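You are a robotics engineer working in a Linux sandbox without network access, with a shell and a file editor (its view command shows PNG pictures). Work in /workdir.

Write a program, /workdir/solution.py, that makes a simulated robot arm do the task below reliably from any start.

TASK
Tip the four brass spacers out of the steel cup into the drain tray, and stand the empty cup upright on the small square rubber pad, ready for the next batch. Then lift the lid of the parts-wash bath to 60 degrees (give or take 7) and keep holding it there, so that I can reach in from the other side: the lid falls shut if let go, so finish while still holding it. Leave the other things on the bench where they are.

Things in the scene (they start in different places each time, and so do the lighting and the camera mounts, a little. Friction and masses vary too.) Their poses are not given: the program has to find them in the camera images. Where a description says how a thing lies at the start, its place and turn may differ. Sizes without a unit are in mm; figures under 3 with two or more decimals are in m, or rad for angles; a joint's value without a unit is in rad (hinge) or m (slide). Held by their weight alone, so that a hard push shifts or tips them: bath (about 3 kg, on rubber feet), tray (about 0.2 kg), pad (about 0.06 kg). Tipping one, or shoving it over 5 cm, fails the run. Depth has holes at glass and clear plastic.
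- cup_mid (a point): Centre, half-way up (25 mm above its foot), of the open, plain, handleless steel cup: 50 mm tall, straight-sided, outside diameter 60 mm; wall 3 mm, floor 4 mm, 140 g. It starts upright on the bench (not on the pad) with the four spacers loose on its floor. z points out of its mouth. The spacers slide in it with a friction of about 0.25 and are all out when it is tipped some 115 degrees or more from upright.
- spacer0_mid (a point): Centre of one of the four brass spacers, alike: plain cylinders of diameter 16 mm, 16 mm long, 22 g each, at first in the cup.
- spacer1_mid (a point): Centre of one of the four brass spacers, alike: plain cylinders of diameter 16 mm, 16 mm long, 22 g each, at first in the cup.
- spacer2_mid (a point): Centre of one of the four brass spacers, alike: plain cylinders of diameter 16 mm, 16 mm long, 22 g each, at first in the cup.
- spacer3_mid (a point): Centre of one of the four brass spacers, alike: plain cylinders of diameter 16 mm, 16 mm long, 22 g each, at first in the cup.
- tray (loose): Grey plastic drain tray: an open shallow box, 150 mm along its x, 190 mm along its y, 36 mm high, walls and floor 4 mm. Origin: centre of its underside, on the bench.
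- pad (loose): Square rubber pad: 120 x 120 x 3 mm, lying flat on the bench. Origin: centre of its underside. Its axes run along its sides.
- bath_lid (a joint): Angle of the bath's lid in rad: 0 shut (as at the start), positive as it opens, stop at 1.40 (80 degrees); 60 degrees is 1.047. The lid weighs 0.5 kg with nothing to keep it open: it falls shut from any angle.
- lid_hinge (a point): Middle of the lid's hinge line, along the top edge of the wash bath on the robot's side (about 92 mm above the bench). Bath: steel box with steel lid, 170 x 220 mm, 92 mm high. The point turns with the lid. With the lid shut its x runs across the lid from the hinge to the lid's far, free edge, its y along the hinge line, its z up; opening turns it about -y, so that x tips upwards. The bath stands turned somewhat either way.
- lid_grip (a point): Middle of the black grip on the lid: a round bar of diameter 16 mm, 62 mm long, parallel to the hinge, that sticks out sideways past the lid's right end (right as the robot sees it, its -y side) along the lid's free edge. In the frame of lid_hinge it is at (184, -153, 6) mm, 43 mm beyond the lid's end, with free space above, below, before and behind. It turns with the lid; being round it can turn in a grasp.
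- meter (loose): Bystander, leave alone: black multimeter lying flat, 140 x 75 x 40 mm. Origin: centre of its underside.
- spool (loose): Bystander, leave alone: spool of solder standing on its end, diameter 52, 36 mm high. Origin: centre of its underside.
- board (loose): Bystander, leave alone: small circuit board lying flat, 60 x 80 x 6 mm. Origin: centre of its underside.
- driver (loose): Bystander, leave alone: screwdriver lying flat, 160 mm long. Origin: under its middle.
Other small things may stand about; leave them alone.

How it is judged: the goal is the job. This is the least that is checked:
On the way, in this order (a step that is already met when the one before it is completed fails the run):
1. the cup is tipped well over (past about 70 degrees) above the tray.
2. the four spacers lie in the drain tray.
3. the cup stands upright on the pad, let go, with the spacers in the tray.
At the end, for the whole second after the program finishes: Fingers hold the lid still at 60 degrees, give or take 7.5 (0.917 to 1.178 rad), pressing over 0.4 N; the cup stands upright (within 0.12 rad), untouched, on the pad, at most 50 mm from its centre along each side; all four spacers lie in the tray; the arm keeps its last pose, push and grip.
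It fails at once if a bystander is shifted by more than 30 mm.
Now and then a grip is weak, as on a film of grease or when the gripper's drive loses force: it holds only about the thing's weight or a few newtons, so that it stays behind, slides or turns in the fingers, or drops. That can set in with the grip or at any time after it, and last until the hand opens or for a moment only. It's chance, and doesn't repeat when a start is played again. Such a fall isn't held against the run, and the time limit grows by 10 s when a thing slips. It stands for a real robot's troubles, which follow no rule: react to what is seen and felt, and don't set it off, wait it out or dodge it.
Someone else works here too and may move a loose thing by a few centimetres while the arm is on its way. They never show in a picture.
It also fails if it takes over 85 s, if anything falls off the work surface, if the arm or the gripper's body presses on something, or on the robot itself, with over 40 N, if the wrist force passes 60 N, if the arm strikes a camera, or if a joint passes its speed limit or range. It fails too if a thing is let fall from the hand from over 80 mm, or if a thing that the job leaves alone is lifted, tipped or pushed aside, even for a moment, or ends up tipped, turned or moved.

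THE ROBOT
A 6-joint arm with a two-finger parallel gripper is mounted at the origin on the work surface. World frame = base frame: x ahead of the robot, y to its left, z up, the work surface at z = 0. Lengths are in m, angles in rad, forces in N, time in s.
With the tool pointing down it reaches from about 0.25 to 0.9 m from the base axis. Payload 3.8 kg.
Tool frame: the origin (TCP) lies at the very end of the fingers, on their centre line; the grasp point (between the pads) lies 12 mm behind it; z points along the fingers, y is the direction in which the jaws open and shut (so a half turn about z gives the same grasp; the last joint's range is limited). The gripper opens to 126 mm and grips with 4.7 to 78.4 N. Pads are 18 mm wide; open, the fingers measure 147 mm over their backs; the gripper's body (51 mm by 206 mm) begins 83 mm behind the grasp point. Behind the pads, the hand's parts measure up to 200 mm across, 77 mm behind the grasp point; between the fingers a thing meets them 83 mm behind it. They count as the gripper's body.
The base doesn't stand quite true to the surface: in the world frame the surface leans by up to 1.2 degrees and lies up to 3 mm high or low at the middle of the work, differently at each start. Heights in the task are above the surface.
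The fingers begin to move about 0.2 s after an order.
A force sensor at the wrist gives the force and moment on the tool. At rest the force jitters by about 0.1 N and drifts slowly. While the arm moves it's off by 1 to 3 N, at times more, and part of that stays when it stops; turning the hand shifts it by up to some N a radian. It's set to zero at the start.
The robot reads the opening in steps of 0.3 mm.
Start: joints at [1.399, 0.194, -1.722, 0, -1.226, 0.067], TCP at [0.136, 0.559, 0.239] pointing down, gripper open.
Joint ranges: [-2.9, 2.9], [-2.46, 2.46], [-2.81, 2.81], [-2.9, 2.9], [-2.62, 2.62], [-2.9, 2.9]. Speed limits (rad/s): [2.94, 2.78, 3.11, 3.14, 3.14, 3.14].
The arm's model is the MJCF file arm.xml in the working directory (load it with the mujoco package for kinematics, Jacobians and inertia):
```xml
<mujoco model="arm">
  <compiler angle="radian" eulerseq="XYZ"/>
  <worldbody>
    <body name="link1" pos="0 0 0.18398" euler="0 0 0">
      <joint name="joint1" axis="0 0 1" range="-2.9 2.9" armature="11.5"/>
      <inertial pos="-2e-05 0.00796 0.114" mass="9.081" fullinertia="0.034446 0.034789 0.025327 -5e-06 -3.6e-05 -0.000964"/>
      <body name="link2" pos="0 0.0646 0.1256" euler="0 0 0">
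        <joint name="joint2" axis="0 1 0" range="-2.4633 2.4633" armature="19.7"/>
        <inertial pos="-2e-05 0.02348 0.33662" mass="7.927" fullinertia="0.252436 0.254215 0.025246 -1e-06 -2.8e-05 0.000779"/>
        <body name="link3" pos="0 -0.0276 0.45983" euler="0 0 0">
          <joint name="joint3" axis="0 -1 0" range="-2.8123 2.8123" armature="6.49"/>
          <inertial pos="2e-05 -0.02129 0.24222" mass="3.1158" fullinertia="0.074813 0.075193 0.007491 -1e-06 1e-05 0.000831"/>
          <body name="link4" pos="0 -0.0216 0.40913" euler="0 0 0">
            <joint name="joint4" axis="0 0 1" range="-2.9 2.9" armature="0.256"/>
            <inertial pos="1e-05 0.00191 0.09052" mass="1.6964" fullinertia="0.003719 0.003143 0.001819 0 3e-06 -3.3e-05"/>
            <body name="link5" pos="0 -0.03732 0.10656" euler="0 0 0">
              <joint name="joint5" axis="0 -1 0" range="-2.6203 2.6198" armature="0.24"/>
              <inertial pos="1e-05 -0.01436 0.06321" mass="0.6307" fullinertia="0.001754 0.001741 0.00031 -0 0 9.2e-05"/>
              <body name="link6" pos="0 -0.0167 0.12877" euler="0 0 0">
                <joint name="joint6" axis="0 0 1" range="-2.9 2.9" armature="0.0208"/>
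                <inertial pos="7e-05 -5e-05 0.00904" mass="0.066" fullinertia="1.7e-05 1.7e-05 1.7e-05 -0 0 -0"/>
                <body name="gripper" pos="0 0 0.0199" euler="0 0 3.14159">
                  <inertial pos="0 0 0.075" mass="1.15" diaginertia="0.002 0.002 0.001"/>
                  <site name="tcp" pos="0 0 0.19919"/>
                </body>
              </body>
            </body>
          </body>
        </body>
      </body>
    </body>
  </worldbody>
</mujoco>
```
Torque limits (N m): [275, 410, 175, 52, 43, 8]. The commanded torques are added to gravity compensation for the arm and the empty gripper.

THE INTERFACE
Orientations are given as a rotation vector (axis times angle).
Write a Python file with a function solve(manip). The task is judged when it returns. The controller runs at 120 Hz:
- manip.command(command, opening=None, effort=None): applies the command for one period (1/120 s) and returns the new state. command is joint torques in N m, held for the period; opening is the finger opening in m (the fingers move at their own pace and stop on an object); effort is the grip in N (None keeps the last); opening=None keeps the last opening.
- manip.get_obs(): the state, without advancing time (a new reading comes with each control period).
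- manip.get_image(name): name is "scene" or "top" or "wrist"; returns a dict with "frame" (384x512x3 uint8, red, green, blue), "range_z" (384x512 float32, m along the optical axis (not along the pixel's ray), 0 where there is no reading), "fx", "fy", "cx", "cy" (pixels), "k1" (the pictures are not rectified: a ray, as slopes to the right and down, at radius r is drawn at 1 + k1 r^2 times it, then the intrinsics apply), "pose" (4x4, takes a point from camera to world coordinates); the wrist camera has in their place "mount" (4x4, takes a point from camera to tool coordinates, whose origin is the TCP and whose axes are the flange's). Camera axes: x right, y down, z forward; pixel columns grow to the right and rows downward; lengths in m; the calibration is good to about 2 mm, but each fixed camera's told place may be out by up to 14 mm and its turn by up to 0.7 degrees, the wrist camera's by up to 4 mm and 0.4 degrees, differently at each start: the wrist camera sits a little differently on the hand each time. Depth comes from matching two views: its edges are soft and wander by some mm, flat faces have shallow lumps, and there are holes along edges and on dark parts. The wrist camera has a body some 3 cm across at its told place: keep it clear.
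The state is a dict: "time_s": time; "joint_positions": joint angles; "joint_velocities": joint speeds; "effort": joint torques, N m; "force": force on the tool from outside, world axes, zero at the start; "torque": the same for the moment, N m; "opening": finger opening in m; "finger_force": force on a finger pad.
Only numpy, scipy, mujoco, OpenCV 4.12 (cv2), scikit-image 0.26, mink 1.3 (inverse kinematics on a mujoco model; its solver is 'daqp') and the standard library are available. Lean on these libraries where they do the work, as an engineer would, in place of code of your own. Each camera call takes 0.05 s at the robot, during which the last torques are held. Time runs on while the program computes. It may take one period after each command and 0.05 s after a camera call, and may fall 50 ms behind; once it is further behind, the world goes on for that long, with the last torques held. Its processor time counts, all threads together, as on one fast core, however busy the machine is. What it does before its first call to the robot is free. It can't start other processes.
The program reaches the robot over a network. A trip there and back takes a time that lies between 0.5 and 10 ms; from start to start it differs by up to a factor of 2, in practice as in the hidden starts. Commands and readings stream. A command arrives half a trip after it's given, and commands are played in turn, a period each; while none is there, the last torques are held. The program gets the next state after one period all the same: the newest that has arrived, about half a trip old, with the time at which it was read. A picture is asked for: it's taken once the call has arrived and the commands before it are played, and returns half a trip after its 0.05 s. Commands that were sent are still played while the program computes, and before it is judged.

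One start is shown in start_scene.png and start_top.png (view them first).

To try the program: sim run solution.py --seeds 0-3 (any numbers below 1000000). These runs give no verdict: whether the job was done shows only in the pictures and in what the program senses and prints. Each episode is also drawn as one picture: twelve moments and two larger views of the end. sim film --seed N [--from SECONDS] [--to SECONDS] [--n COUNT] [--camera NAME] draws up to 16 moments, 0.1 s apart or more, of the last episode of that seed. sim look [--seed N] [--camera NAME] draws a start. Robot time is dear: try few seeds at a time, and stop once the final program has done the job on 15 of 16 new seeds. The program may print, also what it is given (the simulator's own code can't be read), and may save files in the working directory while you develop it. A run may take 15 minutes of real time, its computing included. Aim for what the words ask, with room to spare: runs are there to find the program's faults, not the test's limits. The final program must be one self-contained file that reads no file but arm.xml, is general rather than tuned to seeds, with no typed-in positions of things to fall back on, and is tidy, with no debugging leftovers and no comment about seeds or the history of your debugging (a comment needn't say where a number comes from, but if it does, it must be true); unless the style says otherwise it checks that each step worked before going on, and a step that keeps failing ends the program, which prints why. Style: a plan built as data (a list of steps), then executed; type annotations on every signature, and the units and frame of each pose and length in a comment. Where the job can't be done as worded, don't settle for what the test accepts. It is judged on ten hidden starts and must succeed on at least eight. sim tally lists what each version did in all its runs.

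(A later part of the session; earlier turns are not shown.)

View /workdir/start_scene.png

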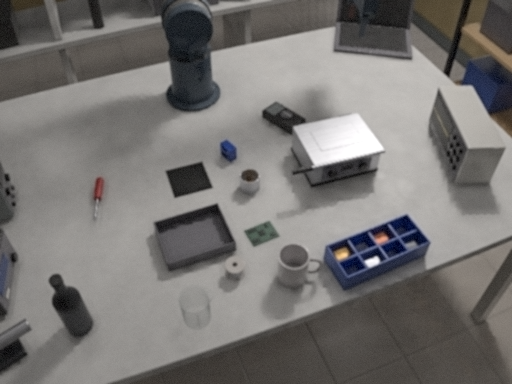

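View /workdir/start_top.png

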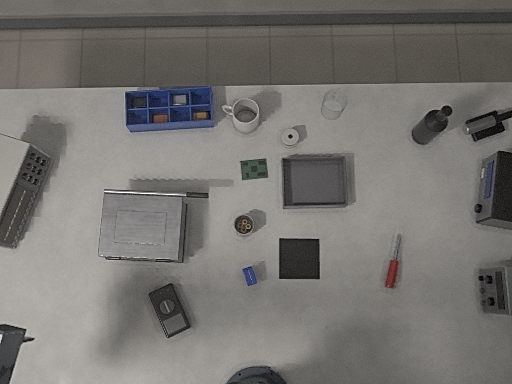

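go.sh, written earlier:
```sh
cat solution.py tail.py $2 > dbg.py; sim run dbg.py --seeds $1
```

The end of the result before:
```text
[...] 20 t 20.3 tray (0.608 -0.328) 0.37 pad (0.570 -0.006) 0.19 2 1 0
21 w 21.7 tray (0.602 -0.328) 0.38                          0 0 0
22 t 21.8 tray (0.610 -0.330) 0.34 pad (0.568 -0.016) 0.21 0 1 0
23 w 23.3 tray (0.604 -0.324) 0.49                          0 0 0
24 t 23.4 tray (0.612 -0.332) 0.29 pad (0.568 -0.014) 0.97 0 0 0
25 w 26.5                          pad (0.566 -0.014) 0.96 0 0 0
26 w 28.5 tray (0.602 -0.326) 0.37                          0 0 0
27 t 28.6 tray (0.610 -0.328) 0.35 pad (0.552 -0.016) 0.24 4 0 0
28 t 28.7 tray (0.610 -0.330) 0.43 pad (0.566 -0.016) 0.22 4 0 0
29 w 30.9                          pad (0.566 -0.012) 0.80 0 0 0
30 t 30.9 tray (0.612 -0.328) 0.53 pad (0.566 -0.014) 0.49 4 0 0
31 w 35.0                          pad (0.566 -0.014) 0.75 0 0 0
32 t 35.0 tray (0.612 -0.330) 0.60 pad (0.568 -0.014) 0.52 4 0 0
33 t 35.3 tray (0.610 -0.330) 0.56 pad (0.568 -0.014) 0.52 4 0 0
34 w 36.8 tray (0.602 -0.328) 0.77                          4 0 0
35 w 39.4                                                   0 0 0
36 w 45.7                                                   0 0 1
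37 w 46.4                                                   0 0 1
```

```bash
cd /workdir; rm d/r*; sh go.sh 20-27 > out.txt; grep -v "find \|drawn\| cup \[\|brass_in\|given\|survey\|printed" out.txt
```

```text
seed 20: ran (39.59 s, 2.39 s of it while the program computed)
  peaks (forces smoothed over 0.04 s; joint_speed as a share of its limit): {'wrist_N': 16.09, 'joint_speed': 0.65}; upsets: ['tray was moved 26 mm at 3.9 s']
      4.6 ready the cup
      6.1 pick up the cup
      6.1  chose [0.43, -0.09, 0.03, 0.06, 0.87] back 0.00 op 0.126 gap 0.028 0.030
     10.2 pour
     10.2  chose [0.54, -0.43, 0.09, -1.7, -1.31] back 0.00 op 0.06 gap 0.030 0.030
     20.5 stand the cup on the pad
     20.5  chose [0.54, -0.21, 0.03, -1.67, 0.87] back 0.00 op 0.084 gap 0.026 0.030
     25.4 inspect
     28.3   count_in_tray 4
     28.3 grip the lid
     34.1 lift the lid
    holding the lid at 60.0 degrees
    done at 38.3 s
    saved d/r1376.pk  38.3
seed 21: ran (38.58 s, 2.4 s of it while the program computed)
  peaks (forces smoothed over 0.04 s; joint_speed as a share of its limit): {'wrist_N': 15.11, 'joint_speed': 0.65}
      4.7 ready the cup
      6.0 pick up the cup
      6.0  chose [0.42, -0.09, 0.03, 0.58, 0.87] back 0.00 op 0.126 gap 0.029 0.030
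     10.4 pour
     10.4  chose [0.56, -0.26, 0.08, 1.45, -1.3] back 0.00 op 0.06 gap 0.030 0.030
     19.8 stand the cup on the pad
     19.8  chose [0.38, -0.24, 0.03, 1.27, 0.87] back 0.00 op 0.084 gap 0.025 0.030
     24.9 inspect
     27.7   count_in_tray 4
     27.7 grip the lid
     33.1 lift the lid
    holding the lid at 60.0 degrees
    done at 37.3 s
    saved d/r4244.pk  37.3
seed 22: ran (37.62 s, 2.41 s of it while the program computed)
  peaks (forces smoothed over 0.04 s; joint_speed as a share of its limit): {'wrist_N': 13.87, 'joint_speed': 0.66}
      4.5 ready the cup
      5.8 pick up the cup
      5.8  chose [0.42, -0.23, 0.03, 0.54, 0.87] back 0.00 op 0.126 gap 0.023 0.030
     10.2 pour
     10.2  chose [0.64, -0.24, 0.09, 1.35, -1.31] back 0.00 op 0.06 gap 0.030 0.030
     19.4 stand the cup on the pad
     19.4  chose [0.51, 0.04, 0.03, 1.91, 0.86] back 0.00 op 0.084 gap 0.022 0.030
     24.4 inspect
     27.6   count_in_tray 4
     27.6 grip the lid
     32.8 lift the lid
    holding the lid at 60.3 degrees
    done at 36.3 s
    saved d/r724.pk  36.3
seed 23: ran (39.93 s, 2.38 s of it while the program computed)
  peaks (forces smoothed over 0.04 s; joint_speed as a share of its limit): {'wrist_N': 15.82, 'joint_speed': 0.65}; upsets: ['tray was moved 27 mm at 3.3 s']
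      3.9 ready the cup
      5.2 pick up the cup
      5.2  chose [0.53, -0.3, 0.03, -2.34, 0.87] back 0.00 op 0.126 gap 0.020 0.030
      9.8 pour
      9.8  chose [0.72, -0.14, 0.08, 1.17, -1.32] back 0.00 op 0.06 gap 0.030 0.030
     20.4 stand the cup on the pad
     20.4  chose [0.53, 0.06, 0.03, -0.94, 0.85] back 0.00 op 0.084 gap 0.030 0.030
     26.1 inspect
     29.0   count_in_tray 4
     29.0 grip the lid
     34.4 lift the lid
    holding the lid at 60.1 degrees
    done at 38.6 s
    saved d/r5828.pk  38.6
seed 24: ran (48.99 s, 3.29 s of it while the program computed)
  peaks (forces smoothed over 0.04 s; joint_speed as a share of its limit): {'wrist_N': 16.54, 'joint_speed': 0.65}; upsets: ['tray was moved 35 mm at 3.6 s']
      4.3 ready the cup
      5.6 pick up the cup
      5.6  chose [0.56, -0.12, 0.03, 1.37, 0.87] back 0.00 op 0.126 gap 0.030 0.030
    10.3 s, pick up the cup: the grip went weak
     10.3 ready the cup
     13.8   strays [[0.532, -0.152, 0.012]]
     15.6 pick up the cup
     15.6  chose [0.55, -0.11, 0.03, 1.36, 0.87] back 0.00 op 0.126 gap 0.030 0.030
     20.4 pour
     20.4  chose [0.59, -0.33, 0.08, 0.68, -1.31] back 0.00 op 0.06 gap 0.030 0.030
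     29.7 stand the cup on the pad
     29.7  chose [0.34, -0.27, 0.03, 0.65, 0.87] back 0.00 op 0.084 gap 0.030 0.030
     34.9 inspect
     37.9   count_in_tray 4
     37.9 grip the lid
     43.5 lift the lid
    holding the lid at 59.9 degrees
    done at 47.7 s
    saved d/r1317.pk  47.7
seed 25: ran (39.22 s, 2.31 s of it while the program computed)
  peaks (forces smoothed over 0.04 s; joint_speed as a share of its limit): {'wrist_N': 13.38, 'joint_speed': 0.65}
      4.3 ready the cup
      5.7 pick up the cup
      5.7  chose [0.55, 0.05, 0.03, -1.49, 0.87] back 0.00 op 0.126 gap 0.025 0.030
     10.4 pour
     10.4  chose [0.58, -0.27, 0.09, -1.45, -1.31] back 0.00 op 0.06 gap 0.030 0.030
     20.2 stand the cup on the pad
     20.2  chose [0.41, -0.33, 0.02, -1.72, 0.87] back 0.00 op 0.084 gap 0.027 0.030
     24.9 inspect
     27.9   count_in_tray 4
     27.9 grip the lid
     33.7 lift the lid
    holding the lid at 60.0 degrees
    done at 37.9 s
    saved d/r2422.pk  37.9
seed 26: ran (40.07 s, 2.51 s of it while the program computed)
  peaks (forces smoothed over 0.04 s; joint_speed as a share of its limit): {'wrist_N': 14.31, 'joint_speed': 0.65}
      4.2 ready the cup
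      5.5 pick up the cup
      5.5  chose [0.44, -0.17, 0.03, -0.37, 0.87] back 0.00 op 0.126 gap 0.022 0.030
      9.6 pour
      9.6  chose [0.57, -0.31, 0.09, -1.68, -1.32] back 0.00 op 0.06 gap 0.030 0.030
     13.7   JUMP tray [0.57, -0.296, -0.1122] [0.584, -0.28, -0.1122]
     19.2 stand the cup on the pad
     19.2  chose [0.55, -0.0, 0.03, -1.84, 0.87] back 0.00 op 0.084 gap 0.027 0.030
     21.6   JUMP pad [0.548, -0.002, -0.08] [0.562, 0.002, -0.08]
     21.6  chose [0.56, 0.0, 0.03, -2.09, 0.87] back 0.00 op 0.084 gap 0.030 0.030
     25.1 inspect
     26.4   JUMP tray [0.584, -0.28, -0.1122] [0.572, -0.296, -0.1122]
     28.1   JUMP tray [0.572, -0.296, -0.1122] [0.586, -0.278, -0.1122]
     28.1   count_in_tray 4
     28.1 grip the lid
     34.5 lift the lid
    holding the lid at 59.9 degrees
    done at 38.8 s
    saved d/r9621.pk  38.8
seed 27: ran (38.33 s, 2.44 s of it while the program computed)
  peaks (forces smoothed over 0.04 s; joint_speed as a share of its limit): {'wrist_N': 18.71, 'joint_speed': 0.65}; upsets: ['tray was moved 32 mm at 3.5 s']
      4.3 ready the cup
      5.6 pick up the cup
      5.6  chose [0.43, -0.09, 0.03, -0.2, 0.87] back 0.00 op 0.126 gap 0.030 0.030
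      9.7 pour
      9.7  chose [0.58, -0.28, 0.09, -1.64, -1.31] back 0.00 op 0.06 gap 0.030 0.030
     19.5 stand the cup on the pad
     19.5  chose [0.45, 0.03, 0.03, -1.76, 0.88] back 0.00 op 0.084 gap 0.030 0.030
     24.7 inspect
     27.8   count_in_tray 4
     27.8 grip the lid
     33.5 lift the lid
    holding the lid at 60.5 degrees
    done at 37.0 s
    saved d/r4060.pk  37.0
8 run
```

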